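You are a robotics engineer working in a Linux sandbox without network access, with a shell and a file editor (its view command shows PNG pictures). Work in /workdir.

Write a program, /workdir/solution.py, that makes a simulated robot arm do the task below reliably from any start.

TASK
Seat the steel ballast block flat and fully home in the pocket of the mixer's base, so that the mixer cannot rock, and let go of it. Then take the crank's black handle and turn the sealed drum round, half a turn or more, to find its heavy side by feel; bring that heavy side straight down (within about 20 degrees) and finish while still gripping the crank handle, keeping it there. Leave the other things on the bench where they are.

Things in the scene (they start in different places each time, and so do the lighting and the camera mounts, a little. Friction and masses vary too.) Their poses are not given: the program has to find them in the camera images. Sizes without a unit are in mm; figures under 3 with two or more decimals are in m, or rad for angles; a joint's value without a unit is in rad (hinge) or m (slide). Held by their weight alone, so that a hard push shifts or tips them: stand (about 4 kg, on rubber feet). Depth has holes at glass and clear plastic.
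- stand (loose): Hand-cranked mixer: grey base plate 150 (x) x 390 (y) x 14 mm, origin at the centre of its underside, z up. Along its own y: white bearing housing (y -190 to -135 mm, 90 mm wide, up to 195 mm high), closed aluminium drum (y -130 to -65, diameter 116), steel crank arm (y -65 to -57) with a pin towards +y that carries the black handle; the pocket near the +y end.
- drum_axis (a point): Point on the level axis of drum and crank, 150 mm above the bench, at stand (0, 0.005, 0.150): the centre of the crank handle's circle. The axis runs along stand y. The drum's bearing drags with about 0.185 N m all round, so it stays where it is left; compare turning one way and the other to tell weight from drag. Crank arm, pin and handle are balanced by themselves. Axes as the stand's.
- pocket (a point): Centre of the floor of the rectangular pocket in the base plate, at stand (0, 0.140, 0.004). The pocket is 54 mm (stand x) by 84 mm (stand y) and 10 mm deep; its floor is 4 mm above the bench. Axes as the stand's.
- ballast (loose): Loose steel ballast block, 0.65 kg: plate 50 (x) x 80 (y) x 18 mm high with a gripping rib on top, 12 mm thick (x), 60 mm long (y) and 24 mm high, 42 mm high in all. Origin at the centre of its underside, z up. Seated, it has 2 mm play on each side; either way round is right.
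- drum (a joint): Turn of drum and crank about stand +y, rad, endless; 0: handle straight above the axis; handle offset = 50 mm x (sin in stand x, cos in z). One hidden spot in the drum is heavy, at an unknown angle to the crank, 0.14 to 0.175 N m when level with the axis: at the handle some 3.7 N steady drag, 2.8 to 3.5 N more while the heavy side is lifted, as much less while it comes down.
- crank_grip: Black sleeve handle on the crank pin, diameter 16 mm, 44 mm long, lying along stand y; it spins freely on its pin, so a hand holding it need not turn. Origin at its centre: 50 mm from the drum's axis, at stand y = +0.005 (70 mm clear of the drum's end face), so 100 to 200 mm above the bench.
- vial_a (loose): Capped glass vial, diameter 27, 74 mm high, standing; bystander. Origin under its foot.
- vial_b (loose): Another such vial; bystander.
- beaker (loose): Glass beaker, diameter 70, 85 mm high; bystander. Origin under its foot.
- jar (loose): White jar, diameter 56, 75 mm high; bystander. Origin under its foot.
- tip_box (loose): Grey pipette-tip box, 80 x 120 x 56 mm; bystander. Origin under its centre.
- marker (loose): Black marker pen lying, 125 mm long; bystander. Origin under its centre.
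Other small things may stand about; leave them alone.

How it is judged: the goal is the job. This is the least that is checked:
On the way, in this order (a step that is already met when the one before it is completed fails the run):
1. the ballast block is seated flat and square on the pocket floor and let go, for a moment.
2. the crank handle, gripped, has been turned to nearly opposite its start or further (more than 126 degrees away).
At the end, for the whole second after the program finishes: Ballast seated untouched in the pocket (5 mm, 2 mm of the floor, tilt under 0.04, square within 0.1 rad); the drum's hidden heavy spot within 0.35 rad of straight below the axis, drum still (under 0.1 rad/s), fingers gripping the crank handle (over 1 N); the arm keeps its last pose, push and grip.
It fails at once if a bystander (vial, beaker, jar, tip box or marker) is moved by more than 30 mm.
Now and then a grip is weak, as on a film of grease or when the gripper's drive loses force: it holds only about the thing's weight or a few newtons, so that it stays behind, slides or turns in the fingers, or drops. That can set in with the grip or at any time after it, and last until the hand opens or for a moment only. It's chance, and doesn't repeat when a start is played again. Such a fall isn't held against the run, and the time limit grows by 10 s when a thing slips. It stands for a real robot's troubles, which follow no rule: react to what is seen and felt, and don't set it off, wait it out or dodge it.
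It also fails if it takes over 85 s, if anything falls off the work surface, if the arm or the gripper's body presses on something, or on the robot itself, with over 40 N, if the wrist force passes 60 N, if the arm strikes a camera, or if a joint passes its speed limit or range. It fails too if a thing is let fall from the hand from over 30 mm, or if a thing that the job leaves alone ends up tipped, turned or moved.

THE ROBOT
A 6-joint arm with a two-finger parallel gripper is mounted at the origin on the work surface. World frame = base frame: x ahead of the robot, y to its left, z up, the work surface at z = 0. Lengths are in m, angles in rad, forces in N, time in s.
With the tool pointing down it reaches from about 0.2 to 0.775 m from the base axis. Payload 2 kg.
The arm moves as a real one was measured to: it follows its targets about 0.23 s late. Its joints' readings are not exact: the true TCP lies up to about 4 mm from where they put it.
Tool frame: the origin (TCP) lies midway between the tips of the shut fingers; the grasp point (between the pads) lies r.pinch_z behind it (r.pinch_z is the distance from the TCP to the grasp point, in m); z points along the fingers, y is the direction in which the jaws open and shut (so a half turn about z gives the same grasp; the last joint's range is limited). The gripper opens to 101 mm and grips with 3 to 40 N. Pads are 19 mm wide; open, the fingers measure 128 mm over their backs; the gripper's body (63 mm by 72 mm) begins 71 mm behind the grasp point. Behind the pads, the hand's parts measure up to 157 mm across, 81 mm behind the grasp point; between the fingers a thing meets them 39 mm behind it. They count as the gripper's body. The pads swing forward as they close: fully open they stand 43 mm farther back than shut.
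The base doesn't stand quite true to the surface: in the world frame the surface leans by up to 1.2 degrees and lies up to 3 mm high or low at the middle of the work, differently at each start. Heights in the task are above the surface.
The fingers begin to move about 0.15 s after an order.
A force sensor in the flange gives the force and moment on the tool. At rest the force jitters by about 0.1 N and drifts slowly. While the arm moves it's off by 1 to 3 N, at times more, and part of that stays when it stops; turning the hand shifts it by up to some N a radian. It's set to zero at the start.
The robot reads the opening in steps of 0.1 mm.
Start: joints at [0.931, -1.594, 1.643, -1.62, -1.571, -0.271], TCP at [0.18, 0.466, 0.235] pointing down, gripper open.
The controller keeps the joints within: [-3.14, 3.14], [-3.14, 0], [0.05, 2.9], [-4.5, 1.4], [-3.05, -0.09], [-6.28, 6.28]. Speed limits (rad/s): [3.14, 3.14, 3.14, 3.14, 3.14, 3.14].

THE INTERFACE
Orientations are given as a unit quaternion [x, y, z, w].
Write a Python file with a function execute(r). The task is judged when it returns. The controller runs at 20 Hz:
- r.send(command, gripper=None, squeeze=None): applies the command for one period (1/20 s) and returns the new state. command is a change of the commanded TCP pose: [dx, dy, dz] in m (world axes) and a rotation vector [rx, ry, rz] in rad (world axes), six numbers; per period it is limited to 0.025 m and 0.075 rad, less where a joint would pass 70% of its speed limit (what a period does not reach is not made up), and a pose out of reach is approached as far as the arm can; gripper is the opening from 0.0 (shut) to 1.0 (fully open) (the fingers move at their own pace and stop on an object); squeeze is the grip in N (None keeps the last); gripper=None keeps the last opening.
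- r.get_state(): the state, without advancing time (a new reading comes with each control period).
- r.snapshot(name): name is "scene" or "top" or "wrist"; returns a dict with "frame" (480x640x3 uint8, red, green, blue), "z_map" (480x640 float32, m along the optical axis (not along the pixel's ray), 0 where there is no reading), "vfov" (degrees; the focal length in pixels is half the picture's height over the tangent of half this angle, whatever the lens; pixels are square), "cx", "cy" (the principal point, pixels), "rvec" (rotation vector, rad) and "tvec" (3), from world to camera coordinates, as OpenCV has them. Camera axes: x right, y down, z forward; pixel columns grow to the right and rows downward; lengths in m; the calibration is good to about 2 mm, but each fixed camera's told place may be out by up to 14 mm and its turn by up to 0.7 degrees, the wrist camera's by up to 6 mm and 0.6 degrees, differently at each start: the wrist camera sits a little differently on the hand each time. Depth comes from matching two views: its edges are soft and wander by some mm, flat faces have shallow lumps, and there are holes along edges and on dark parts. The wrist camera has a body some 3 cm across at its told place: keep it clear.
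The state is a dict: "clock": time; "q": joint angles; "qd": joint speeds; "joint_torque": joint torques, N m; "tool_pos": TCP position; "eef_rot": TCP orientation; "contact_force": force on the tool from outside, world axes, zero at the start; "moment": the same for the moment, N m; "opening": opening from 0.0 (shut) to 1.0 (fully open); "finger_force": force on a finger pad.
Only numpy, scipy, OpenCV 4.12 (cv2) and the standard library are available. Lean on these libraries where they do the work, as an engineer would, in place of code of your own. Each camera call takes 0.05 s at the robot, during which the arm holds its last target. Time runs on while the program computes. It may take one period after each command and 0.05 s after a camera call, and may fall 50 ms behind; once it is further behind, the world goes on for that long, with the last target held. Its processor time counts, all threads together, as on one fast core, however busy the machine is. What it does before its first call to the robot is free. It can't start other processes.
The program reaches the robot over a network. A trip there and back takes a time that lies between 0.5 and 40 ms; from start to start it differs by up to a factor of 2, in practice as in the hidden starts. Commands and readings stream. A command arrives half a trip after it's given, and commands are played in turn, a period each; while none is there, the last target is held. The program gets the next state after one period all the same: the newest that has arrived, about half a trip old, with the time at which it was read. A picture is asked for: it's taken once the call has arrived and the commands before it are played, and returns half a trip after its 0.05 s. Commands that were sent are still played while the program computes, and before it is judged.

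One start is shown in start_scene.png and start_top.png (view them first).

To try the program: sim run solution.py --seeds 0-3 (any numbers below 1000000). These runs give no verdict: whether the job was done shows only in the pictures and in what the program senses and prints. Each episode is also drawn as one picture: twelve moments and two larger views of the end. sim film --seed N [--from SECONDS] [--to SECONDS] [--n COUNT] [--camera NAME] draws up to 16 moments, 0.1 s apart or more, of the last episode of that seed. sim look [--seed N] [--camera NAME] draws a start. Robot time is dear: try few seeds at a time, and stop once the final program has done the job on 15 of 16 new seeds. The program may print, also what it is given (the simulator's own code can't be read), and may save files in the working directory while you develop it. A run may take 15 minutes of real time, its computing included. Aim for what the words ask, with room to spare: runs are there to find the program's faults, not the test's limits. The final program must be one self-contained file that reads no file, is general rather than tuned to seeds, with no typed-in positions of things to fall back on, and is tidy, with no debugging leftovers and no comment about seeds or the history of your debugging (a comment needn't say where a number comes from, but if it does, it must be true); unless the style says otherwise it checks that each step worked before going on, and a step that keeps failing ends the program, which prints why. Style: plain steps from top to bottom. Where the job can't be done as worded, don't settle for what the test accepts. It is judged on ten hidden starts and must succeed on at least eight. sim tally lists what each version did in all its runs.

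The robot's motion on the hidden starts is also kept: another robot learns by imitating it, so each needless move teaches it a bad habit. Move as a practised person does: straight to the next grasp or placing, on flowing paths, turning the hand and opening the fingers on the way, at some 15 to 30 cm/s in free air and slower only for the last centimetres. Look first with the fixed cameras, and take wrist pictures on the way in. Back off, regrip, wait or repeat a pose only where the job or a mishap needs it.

View /workdir/start_scene.png

View /workdir/start_top.png

```bash
cd /workdir; ls -la; sim --help; nproc; python3 -c "import cv2,scipy,numpy;print(cv2.__version__,scipy.__version__,numpy.__version__)"; python3 -c "import matplotlib"
```

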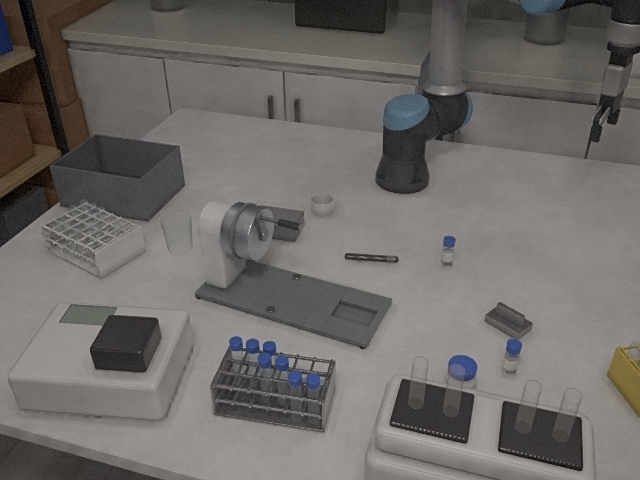

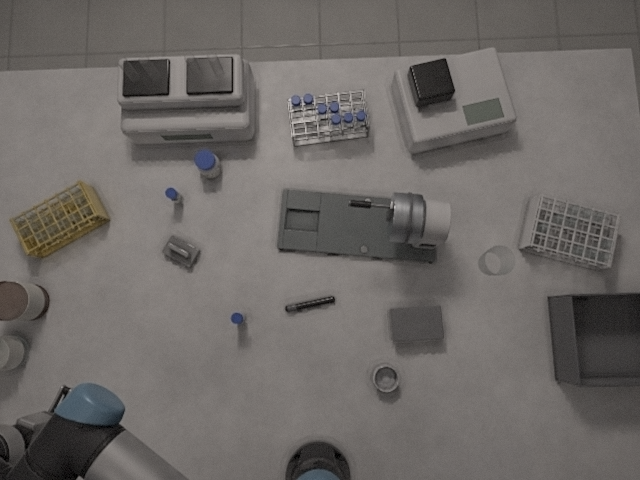

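```text
total 792
drwxr-xr-x  3 agent agent   4096 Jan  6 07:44 .
drwxr-xr-x 23 root  root    4096 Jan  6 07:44 ..
drwxr-xr-x  2 agent agent   4096 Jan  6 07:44 pics
-rw-r--r--  1 agent agent 408642 Jan  1  1970 start_scene.png
-rw-r--r--  1 agent agent 388332 Jan  1  1970 start_top.png
usage: sim [-h] {run,look,film,tally} ...

positional arguments:
  {run,look,film,tally}

options:
  -h, --help            show this help message and exit
4
4.12.0 1.16.1 2.3.5
Traceback (most recent call last):
  File "<string>", line 1, in <module>
    import matplotlib
ModuleNotFoundError: No module named 'matplotlib'
```

```bash
cd /workdir; for c in run look film tally; do sim $c --help; done; ls pics; sim look --seed 1; sim look --seed 2 --camera wrist; ls pics
```

```text
usage: sim run [-h] [--seeds SEEDS] [--film] program

positional arguments:
  program

options:
  -h, --help     show this help message and exit
  --seeds SEEDS
  --film
usage: sim look [-h] [--seed SEED] [--camera CAMERA]

options:
  -h, --help       show this help message and exit
  --seed SEED
  --camera CAMERA
usage: sim film [-h] [--seed SEED] [--from START] [--to STOP] [--n N]
                [--camera CAMERA]

options:
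  -h, --help       show this help message and exit
  --seed SEED
  --from START
  --to STOP
  --n N
  --camera CAMERA
usage: sim tally [-h] [program]

positional arguments:
  program

options:
  -h, --help  show this help message and exit
picture: /workdir/pics/look_1.png
picture: /workdir/pics/look_2.png
look_1.png
look_2.png
```

View /workdir/pics/look_1.png

View /workdir/pics/look_2.png

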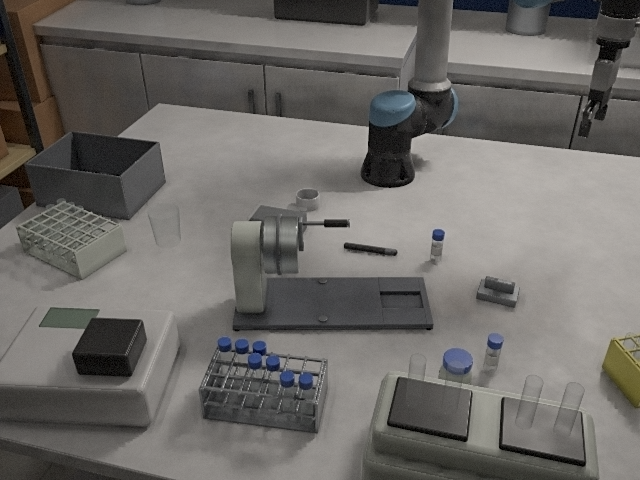

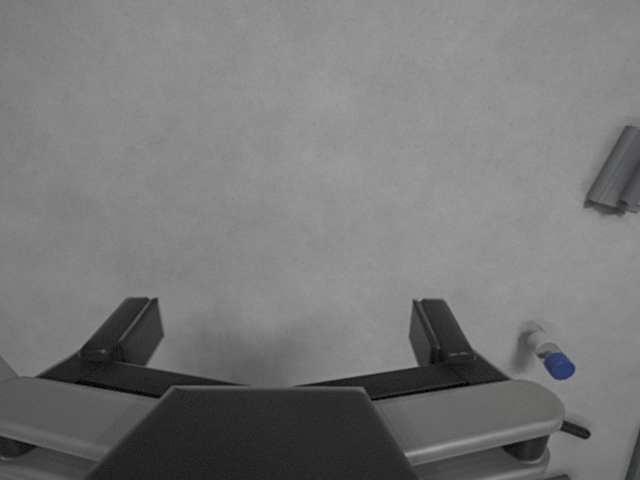

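```bash
cd /workdir; mkdir -p data; cat > grab.py <<'E'
import numpy as np, pickle, os, time
def execute(r):
    d={'state':r.get_state(),'pinch':r.pinch_z}
    for n in ('scene','top','wrist'): d[n]=r.snapshot(n)
    d['top2']=r.snapshot('top')
    print(d['state'],r.pinch_z,[a for a in dir(r) if not a.startswith('_')])
    for n in ('scene','top','wrist'): print(n,{k:v for k,v in d[n].items() if k not in('frame','z_map')})
    i=0
    while os.path.exists(f'data/s{i}.pkl'): i+=1
    pickle.dump(d,open(f'data/s{i}.pkl','wb')); print('saved',i)
E
time sim run grab.py --seeds 0-5; ls data
```

```text
seed 0: ran (1.52 s)
  peaks (forces smoothed over 0.04 s; joint_speed as a share of its limit): {'wrist_N': 0.02, 'joint_speed': 0.0}
  printed:
    {'clock': 0.0, 'q': array([ 0.930696, -1.5939  ,  1.6434  , -1.6203  , -1.5708  , -0.271308]), 'qd': array([ 6.31915539e-04, -5.13763010e-04, -1.86224253e-03, -1.07306545e-03,
           -1.35329386e-03, -3.56927389e-05]), 'joint_torque': array([ 2.19845159e-02, -2.14846212e+01, -2.24719541e+01, -2.42835978e+00,
           -2.16219691e-02,  1.90441962e-02]), 'tool_pos': array([0.18023771, 0.46637722, 0.23499387]), 'eef_rot': array([8.24769429e-01, 5.65469176e-01, 2.33229236e-06, 1.14307926e-06]), 'contact_force': array([0., 0., 0.]), 'moment': array([-5.97932999e-05, -8.41310832e-04,  5.08917672e-04]), 'finger_force': 0.0, 'opening': 1.0003174603174603} 0.015 ['Unreachable', 'get_state', 'pinch_z', 'send', 'snapshot']
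    scene {'vfov': 41.309092135671605, 'cx': 330.3793160473862, 'cy': 242.69475260191317, 'rvec': array([ 1.41915702,  1.91080202, -0.96091129]), 'tvec': array([ 0.17300976, -0.18022602,  1.78378143])}
    top {'vfov': 49.669492475463315, 'cx': 317.8348989037634, 'cy': 239.11664131602564, 'rvec': array([ 2.10209632, -2.13160489,  0.19415733]), 'tvec': array([-0.03852481,  0.57848205,  1.17393216])}
    wrist {'vfov': 64.66755841849653, 'cx': 318.8546467886115, 'cy': 234.38909200116225, 'rvec': array([-2.7141394 ,  0.50643984,  0.09763935]), 'tvec': array([-0.01394004,  0.38854866,  0.59851064])}
    saved 3
seed 1: ran (1.51 s)
  peaks (forces smoothed over 0.04 s; joint_speed as a share of its limit): {'wrist_N': 0.02, 'joint_speed': 0.0}
  printed:
    {'clock': 0.0, 'q': array([ 0.930696, -1.5939  ,  1.6434  , -1.6203  , -1.5708  , -0.271296]), 'qd': array([-1.84515156e-04,  2.50839889e-04, -1.61971084e-03,  5.24462766e-05,
            1.58014024e-03,  1.49371308e-03]), 'joint_torque': array([-4.04169893e-01, -2.07299827e+01, -2.25010229e+01, -2.45496063e+00,
            2.10518248e-02,  4.43583633e-02]), 'tool_pos': array([0.18023771, 0.46637722, 0.23499387]), 'eef_rot': array([8.24772822e-01, 5.65464227e-01, 2.33229922e-06, 1.14306527e-06]), 'contact_force': array([0., 0., 0.]), 'moment': array([0.00975127, 0.00650047, 0.00367439]), 'finger_force': 0.0, 'opening': 1.0003174603174603} 0.015 ['Unreachable', 'get_state', 'pinch_z', 'send', 'snapshot']
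    scene {'vfov': 41.309092135671605, 'cx': 330.3793160473862, 'cy': 242.69475260191317, 'rvec': array([ 1.42771177,  1.86686568, -0.98421526]), 'tvec': array([ 0.15971554, -0.19507911,  1.76656967])}
    top {'vfov': 49.669492475463315, 'cx': 317.8348989037634, 'cy': 239.11664131602564, 'rvec': array([ 2.07514058, -2.16571508,  0.18656631]), 'tvec': array([0.003597  , 0.56593639, 1.19451923])}
    wrist {'vfov': 64.66755841849653, 'cx': 318.8546467886115, 'cy': 234.38909200116225, 'rvec': array([-2.71413948,  0.50643986,  0.09763931]), 'tvec': array([-0.01394104,  0.38854703,  0.59851671])}
    saved 1
seed 2: ran (1.51 s)
  peaks (forces smoothed over 0.04 s; joint_speed as a share of its limit): {'wrist_N': 0.02, 'joint_speed': 0.0}
  printed:
    {'clock': 0.0, 'q': array([ 0.930708, -1.5939  ,  1.6434  , -1.6203  , -1.5708  , -0.271296]), 'qd': array([-0.00073394, -0.00074809,  0.00128892,  0.00067876,  0.00086402,
           -0.00147366]), 'joint_torque': array([ 1.25222284e-01, -2.17782410e+01, -2.24605008e+01, -2.42165754e+00,
           -1.49603680e-02, -3.44047782e-02]), 'tool_pos': array([0.18023211, 0.46637938, 0.23499387]), 'eef_rot': array([8.24769429e-01, 5.65469176e-01, 2.33230608e-06, 1.14305128e-06]), 'contact_force': array([0., 0., 0.]), 'moment': array([-0.00014969,  0.00141665,  0.00106828]), 'finger_force': 0.0, 'opening': 1.0003174603174603} 0.015 ['Unreachable', 'get_state', 'pinch_z', 'send', 'snapshot']
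    scene {'vfov': 41.309092135671605, 'cx': 330.3793160473862, 'cy': 242.69475260191317, 'rvec': array([ 1.43628542,  1.91243047, -0.98405228]), 'tvec': array([ 0.19225686, -0.210116  ,  1.7815673 ])}
    top {'vfov': 49.669492475463315, 'cx': 317.8348989037634, 'cy': 239.11664131602564, 'rvec': array([ 2.13431529, -2.10419077,  0.22735569]), 'tvec': array([-0.05260131,  0.58197749,  1.19393837])}
    wrist {'vfov': 64.66755841849653, 'cx': 318.8546467886115, 'cy': 234.38909200116225, 'rvec': array([-2.71413945,  0.50643997,  0.09763928]), 'tvec': array([-0.013939  ,  0.38853893,  0.5985206 ])}
    saved 0
seed 3: ran (1.52 s)
  peaks (forces smoothed over 0.04 s; joint_speed as a share of its limit): {'wrist_N': 0.01, 'joint_speed': 0.0}
  printed:
    {'clock': 0.0, 'q': array([ 0.930696, -1.5939  ,  1.6434  , -1.6203  , -1.5708  , -0.271296]), 'qd': array([-7.32548212e-04,  9.10854517e-04,  7.75306442e-04,  6.51617962e-04,
           -4.59263587e-05, -9.64342141e-04]), 'joint_torque': array([ 5.19676554e-01, -2.19830001e+01, -2.24601646e+01, -2.36227741e+00,
            3.85224794e-02, -6.81266718e-03]), 'tool_pos': array([0.18023771, 0.46637722, 0.23499387]), 'eef_rot': array([8.24772822e-01, 5.65464227e-01, 2.33229922e-06, 1.14306527e-06]), 'contact_force': array([0., 0., 0.]), 'moment': array([-0.00767663,  0.00120237,  0.00585209]), 'finger_force': 0.0, 'opening': 1.0003174603174603} 0.015 ['Unreachable', 'get_state', 'pinch_z', 'send', 'snapshot']
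    scene {'vfov': 41.309092135671605, 'cx': 330.3793160473862, 'cy': 242.69475260191317, 'rvec': array([ 1.45342112,  1.92179199, -0.97729012]), 'tvec': array([ 0.19846518, -0.22019552,  1.77479118])}
    top {'vfov': 49.669492475463315, 'cx': 317.8348989037634, 'cy': 239.11664131602564, 'rvec': array([ 2.14390423, -2.09549959,  0.18744102]), 'tvec': array([-0.03684937,  0.55113616,  1.20022068])}
    wrist {'vfov': 64.66755841849653, 'cx': 318.8546467886115, 'cy': 234.38909200116225, 'rvec': array([-2.71413947,  0.50643971,  0.09763929]), 'tvec': array([-0.01393955,  0.38854501,  0.59851393])}
    saved 2
seed 4: ran (1.52 s)
  peaks (forces smoothed over 0.04 s; joint_speed as a share of its limit): {'wrist_N': 0.02, 'joint_speed': 0.0}
  printed:
    {'clock': 0.0, 'q': array([ 0.930696, -1.5939  ,  1.6434  , -1.6203  , -1.5708  , -0.271296]), 'qd': array([-0.00063652,  0.00030049, -0.00013336, -0.00143039, -0.00044399,
            0.0005258 ]), 'joint_torque': array([ -0.29393665, -20.84955061, -22.53574816,  -2.44264598,
            -0.06071568,  -0.02615141]), 'tool_pos': array([0.18023771, 0.46637722, 0.23499387]), 'eef_rot': array([8.24772822e-01, 5.65464227e-01, 2.33229922e-06, 1.14306527e-06]), 'contact_force': array([0., 0., 0.]), 'moment': array([ 0.00136178, -0.00254697,  0.01191858]), 'finger_force': 0.0, 'opening': 1.0003174603174603} 0.015 ['Unreachable', 'get_state', 'pinch_z', 'send', 'snapshot']
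    scene {'vfov': 41.309092135671605, 'cx': 330.3793160473862, 'cy': 242.69475260191317, 'rvec': array([ 1.42666284,  1.87029715, -1.01763916]), 'tvec': array([ 0.15899402, -0.15485381,  1.80008049])}
    top {'vfov': 49.669492475463315, 'cx': 317.8348989037634, 'cy': 239.11664131602564, 'rvec': array([ 2.21103173, -2.02483785,  0.19818064]), 'tvec': array([-0.07262038,  0.56485292,  1.19426959])}
    wrist {'vfov': 64.66755841849653, 'cx': 318.8546467886115, 'cy': 234.38909200116225, 'rvec': array([-2.71413933,  0.50643998,  0.09763937]), 'tvec': array([-0.01394217,  0.38854933,  0.59851788])}
    saved 5
seed 5: ran (1.52 s)
  peaks (forces smoothed over 0.04 s; joint_speed as a share of its limit): {'wrist_N': 0.02, 'joint_speed': 0.0}
  printed:
    {'clock': 0.0, 'q': array([ 0.930696, -1.5939  ,  1.6434  , -1.6203  , -1.5708  , -0.271308]), 'qd': array([ 0.00050567,  0.00210764, -0.00185234, -0.00121552, -0.00017569,
           -0.00011988]), 'joint_torque': array([ 1.82351652e-02, -2.19146769e+01, -2.25176437e+01, -2.38021293e+00,
           -7.89623545e-02,  2.21922893e-02]), 'tool_pos': array([0.18023771, 0.46637722, 0.23499387]), 'eef_rot': array([8.24769429e-01, 5.65469176e-01, 2.33229236e-06, 1.14307926e-06]), 'contact_force': array([0., 0., 0.]), 'moment': array([-0.01147033, -0.00403424, -0.00097858]), 'finger_force': 0.0, 'opening': 1.0003174603174603} 0.015 ['Unreachable', 'get_state', 'pinch_z', 'send', 'snapshot']
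    scene {'vfov': 41.309092135671605, 'cx': 330.3793160473862, 'cy': 242.69475260191317, 'rvec': array([ 1.39255181,  1.91911754, -0.96940288]), 'tvec': array([ 0.20765792, -0.17795037,  1.77794424])}
    top {'vfov': 49.669492475463315, 'cx': 317.8348989037634, 'cy': 239.11664131602564, 'rvec': array([ 2.09976253, -2.14529348,  0.20300674]), 'tvec': array([-0.03251246,  0.56317116,  1.17854739])}
    wrist {'vfov': 64.66755841849653, 'cx': 318.8546467886115, 'cy': 234.38909200116225, 'rvec': array([-2.71413949,  0.50643968,  0.09763937]), 'tvec': array([-0.0139383 ,  0.38853966,  0.5985166 ])}
    saved 4
6 run
s0.pkl
s1.pkl
s2.pkl
s3.pkl
s4.pkl
s5.pkl

real	0m8.819s
user	0m0.023s
sys	0m0.004s
```

```bash
cd /workdir; cat > v1.py <<'E'
import numpy as np,pickle,cv2
def cloud(s):
    f=240/np.tan(np.radians(s['vfov'])/2); v,u=np.mgrid[:480,:640]; z=s['z_map']
    P=np.stack([(u-s['cx'])/f*z,(v-s['cy'])/f*z,z],-1); R=cv2.Rodrigues(np.array(s['rvec']))[0]
    return (P-s['tvec'])@R, z>0
if __name__=='__main__':
  rows=[]
  for i in range(6):
    d=pickle.load(open(f'data/s{i}.pkl','rb')); row=[]
    for n in('top','scene'):
        P,ok=cloud(d[n]); 
        h=cv2.applyColorMap(np.clip((P[...,2]+.02)/.12*255,0,255).astype('u1'),cv2.COLORMAP_TURBO); h[~ok]=0
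        sl=np.s_[130:330,120:520] if n=='top' else np.s_[170:370,170:570]
        row+=[d[n]['frame'][...,::-1][sl],h[sl]]
    rows.append(np.hstack(row))
  cv2.imwrite('pics/a.png',np.vstack(rows))
  s=d['wrist'];R=cv2.Rodrigues(s['rvec'])[0]
  from scipy.spatial.transform import Rotation as Ro
  Rt=Ro.from_quat(d['state']['eef_rot']).as_matrix()
  print(Rt.T@(-R.T@s['tvec']-d['state']['tool_pos']),Rt.T@R.T,Rt)
  for n in('top','scene'):
    R=cv2.Rodrigues(d[n]['rvec'])[0];print(-R.T@d[n]['tvec'])
E
python3 v1.py
```

View /workdir/pics/a.png

```text
[ 0.08503357  0.01360376 -0.17359844] [[ 2.17462083e-05 -9.26668397e-01 -3.75879877e-01]
 [ 9.99999663e-01 -2.88447118e-04  7.68971810e-04]
 [-8.21003341e-04 -3.75879767e-01  9.26668078e-01]] [[ 3.60500415e-01  9.32759053e-01  5.13995906e-06]
 [ 9.32759053e-01 -3.60500415e-01  7.52125217e-07]
 [ 2.55450898e-06  4.52320189e-06 -1.00000000e+00]]
[ 0.33359664 -0.03772894  1.27980554]
[1.57379672 0.27895525 0.85726099]
```

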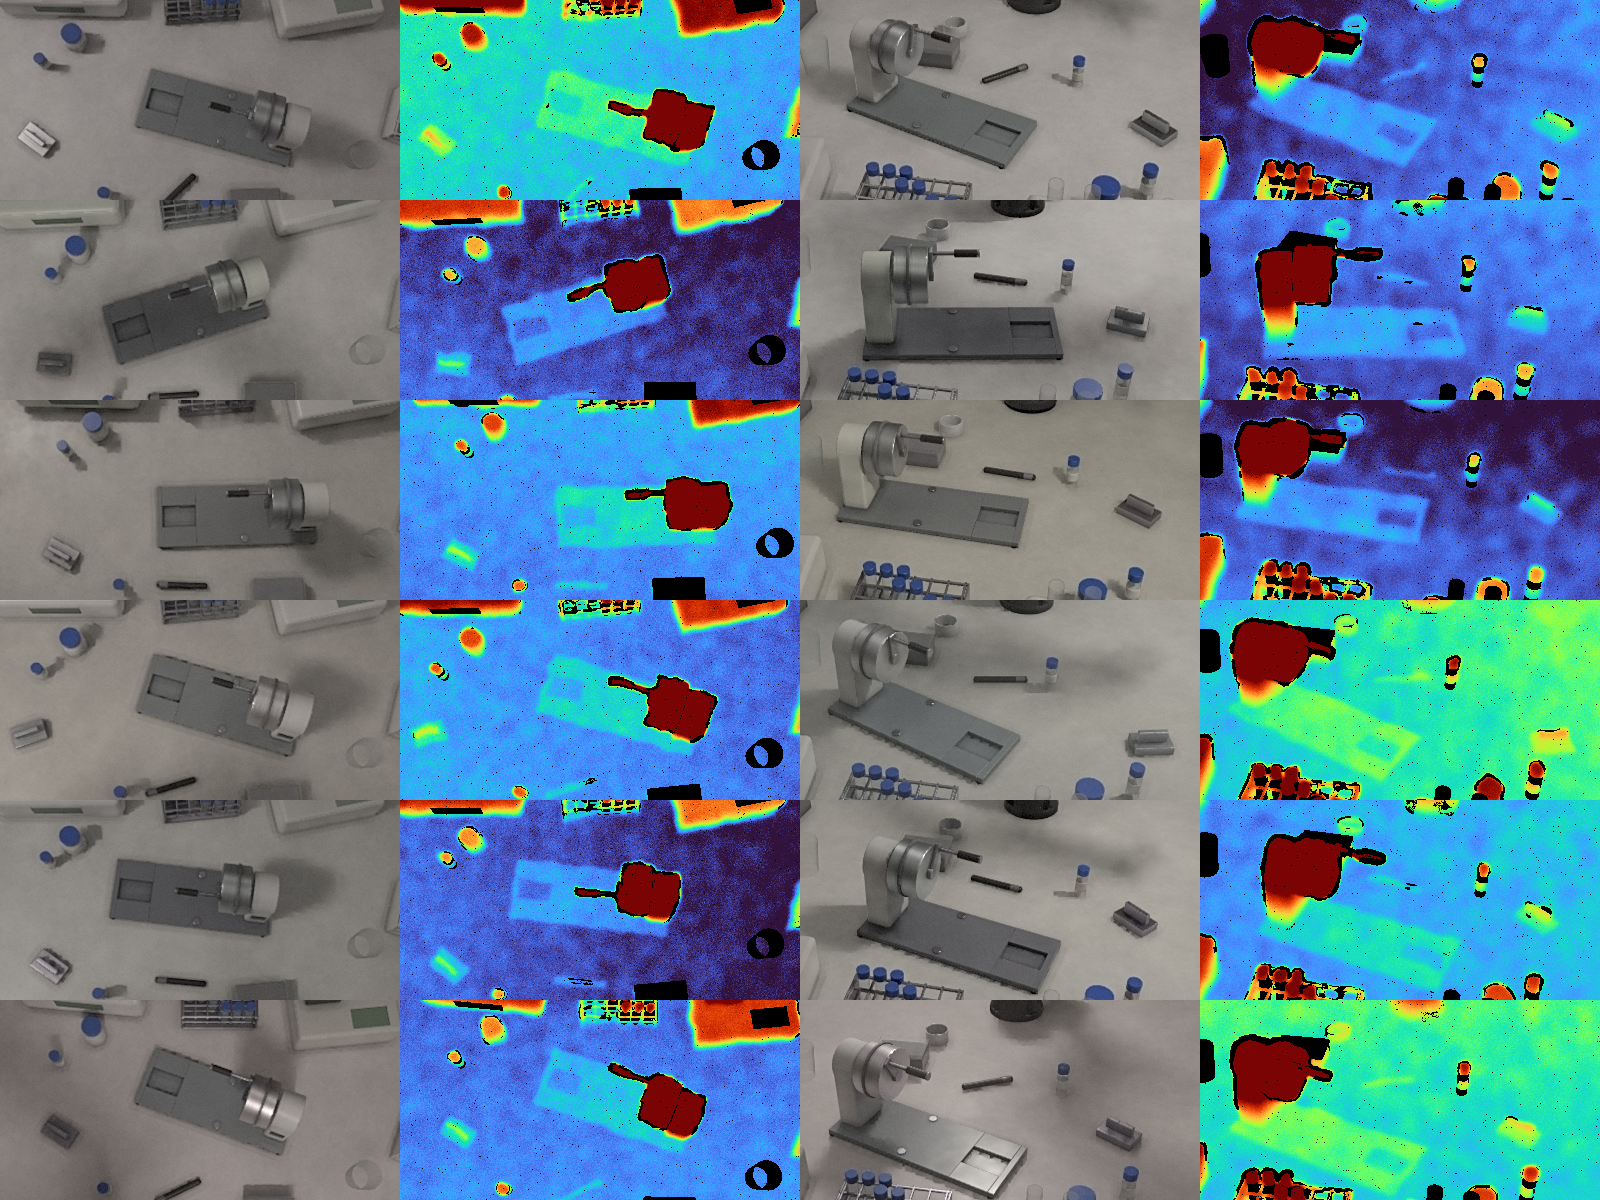

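```bash
cd /workdir; cat > lib.py <<'E'
import cv2, numpy as np
from scipy.spatial.transform import Rotation as Rot
cv2.setNumThreads(1)
class View:
    def __init__(s,shot):
        s.rgb=shot['frame']; s.z=shot['z_map']
        s.f=240/np.tan(np.radians(shot['vfov'])/2); s.c=np.array([shot['cx'],shot['cy']])
        s.R=Rot.from_rotvec(shot['rvec']).as_matrix(); s.t=np.array(shot['tvec']); s.eye=-s.R.T@s.t
    def points(s,step=1):
        v,u=np.mgrid[:480:step,:640:step]; z=s.z[::step,::step]; ok=z>0; z=z[ok]
        return (np.c_[(u[ok]-s.c[0])/s.f*z,(v[ok]-s.c[1])/s.f*z,z]-s.t)@s.R
    def project(s,p):
        q=p@s.R.T+s.t; return q[...,:2]/q[...,2:]*s.f+s.c
def bench_plane(P):
    P=P[np.abs(P[:,2])<.06]; P=P[::max(1,len(P)//4000)]
    A=np.c_[P[:,:2],np.ones(len(P))]; k=np.array([0,0,np.percentile(P[:,2],35)])
    for tol in (.02,.012,.008,.005,.004,.004):
        m=np.abs(P[:,2]-A@k)<tol; k=np.linalg.lstsq(A[m],P[m,2],rcond=None)[0]
    return k
def height_map(P,plane,lo,hi,cell):
    n=np.ceil((np.array(hi)-lo)/cell).astype(int); ij=np.round((P[:,:2]-lo)/cell).astype(int)
    m=((ij>=0)&(ij<n)).all(1); idx=ij[m,0]*n[1]+ij[m,1]; h=P[m,2]-P[m,:2]@plane[:2]-plane[2]
    cnt=np.bincount(idx,minlength=n.prod()); H=np.bincount(idx,h,n.prod())/np.maximum(cnt,1)
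    return H.reshape(n).astype('f4'),(cnt>0).reshape(n)
STAND=[(-.095,.095,-.215,.215,0),(-.075,.075,-.195,.195,.014),(-.027,.027,.098,.182,.004),(-.065,.065,-.2,.04,np.nan),(-.045,.045,-.19,-.065,.195)]
BALLAST=[(-.045,.045,-.06,.06,0),(-.025,.025,-.04,.04,.018),(-.006,.006,-.03,.03,.042)]
def match(H,seen,lo,cell,model,yaws,cap):
    H=np.minimum(H,cap); rad=int(np.hypot(model[0][1],model[0][3])/cell)+1
    img=np.dstack([seen*H*H,seen*H,seen,]).astype('f4'); img=cv2.copyMakeBorder(img,rad,rad,rad,rad,cv2.BORDER_CONSTANT)
    gx,gy=np.mgrid[-rad:rad+1,-rad:rad+1]*cell; best=(np.inf,)
    for yaw in yaws:
        x=gx*np.cos(yaw)+gy*np.sin(yaw); y=gy*np.cos(yaw)-gx*np.sin(yaw); T=np.full(x.shape,np.nan,'f4')
        for x0,x1,y0,y1,h in model: T[(x>=x0)&(x<=x1)&(y>=y0)&(y<=y1)]=h
        W=np.isfinite(T); T=np.minimum(np.nan_to_num(T),cap); un=.008**2
        K=(np.dstack([W,-2*T*W,(T*T-un)*W])/W.sum()).astype('f4')
        cost=cv2.matchTemplate(img,K,cv2.TM_CCORR)+un
        i=np.unravel_index(cost.argmin(),cost.shape)
        if cost[i]<best[0]: best=(cost[i],lo+np.array(i)*cell,yaw)
    return np.sqrt(max(best[0],0)),best[1],best[2]
def coarse(shot):
    v=View(shot);P=v.points(); lo=np.array([.15,-.5]);hi=np.array([.85,.55])
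    P=P[((P[:,:2]>lo)&(P[:,:2]<hi)).all(1)]; pl=bench_plane(P)
    H,seen=height_map(P,pl,lo,hi,.008)
    s=match(H,seen,lo,.008,STAND,np.radians(np.arange(0,360,6)),.03)
    l2=s[1]-.03; 
    H,seen=height_map(P,pl,lo,hi,.005)
    b=match(H,seen,lo,.005,BALLAST,np.radians(np.arange(0,180,10)),.06)
    return pl,s,b,H
if __name__=='__main__':
    import pickle,time
    ims=[]
    for i in range(6):
        d=pickle.load(open(f'data/s{i}.pkl','rb'));t=time.time();pl,s,b,H=coarse(d['top']);print(time.time()-t,pl,s,b)
        v=View(d['top']);im=v.rgb[...,::-1].copy()
        for m,(c,p,yaw) in((STAND,s),(BALLAST,b)):
            for x0,x1,y0,y1,h in m[1:3]:
                q=np.array([[x0,y0,h],[x1,y0,h],[x1,y1,h],[x0,y1,h]])@Rot.from_euler('z',yaw).as_matrix().T+[*p,pl@[*p,1]]
                cv2.polylines(im,[v.project(q).round().astype('i4')],True,(0,0,255))
        ims.append(im[100:400,60:560])
    cv2.imwrite('pics/a.png',np.vstack([np.hstack(ims[:3]),np.hstack(ims[3:])]))
E
python3 lib.py
```

View /workdir/pics/a.png

```text
0.2798492908477783 [0.00745688 0.01611661 0.00844588] (np.float32(0.0061907875), array([ 0.574, -0.092]), np.float64(6.073745796940266)) (np.float32(0.0051267026), array([0.505, 0.345]), np.float64(2.443460952792061))
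0.22406768798828125 [-0.02171933  0.009442   -0.00018798] (np.float32(0.0052966266), array([0.574, 0.02 ]), np.float64(0.3141592653589793)) (np.float32(0.0052688075), array([0.455, 0.345]), np.float64(0.0))
0.22034311294555664 [ 0.01786367 -0.00135841 -0.00686612] (np.float32(0.0046871835), array([ 0.542, -0.116]), np.float64(0.0)) (np.float32(0.0049508475), array([0.44, 0.31]), np.float64(2.6179938779914944))
0.2178490161895752 [-0.0028653   0.01347525  0.00359175] (np.float32(0.006352925), array([ 0.598, -0.1  ]), np.float64(5.969026041820607)) (np.float32(0.005722686), array([0.53, 0.37]), np.float64(0.3490658503988659))
0.21085143089294434 [-0.00188822  0.01785055 -0.00980296] (np.float32(0.006823302), array([ 0.606, -0.028]), np.float64(6.178465552059927)) (np.float32(0.004648453), array([0.44, 0.32]), np.float64(2.443460952792061))
0.21243500709533691 [-0.0148089  -0.00201328  0.0075263 ] (np.float32(0.006301042), array([ 0.614, -0.068]), np.float64(6.073745796940266)) (np.float32(0.0051395474), array([0.49 , 0.315]), np.float64(2.6179938779914944))
```

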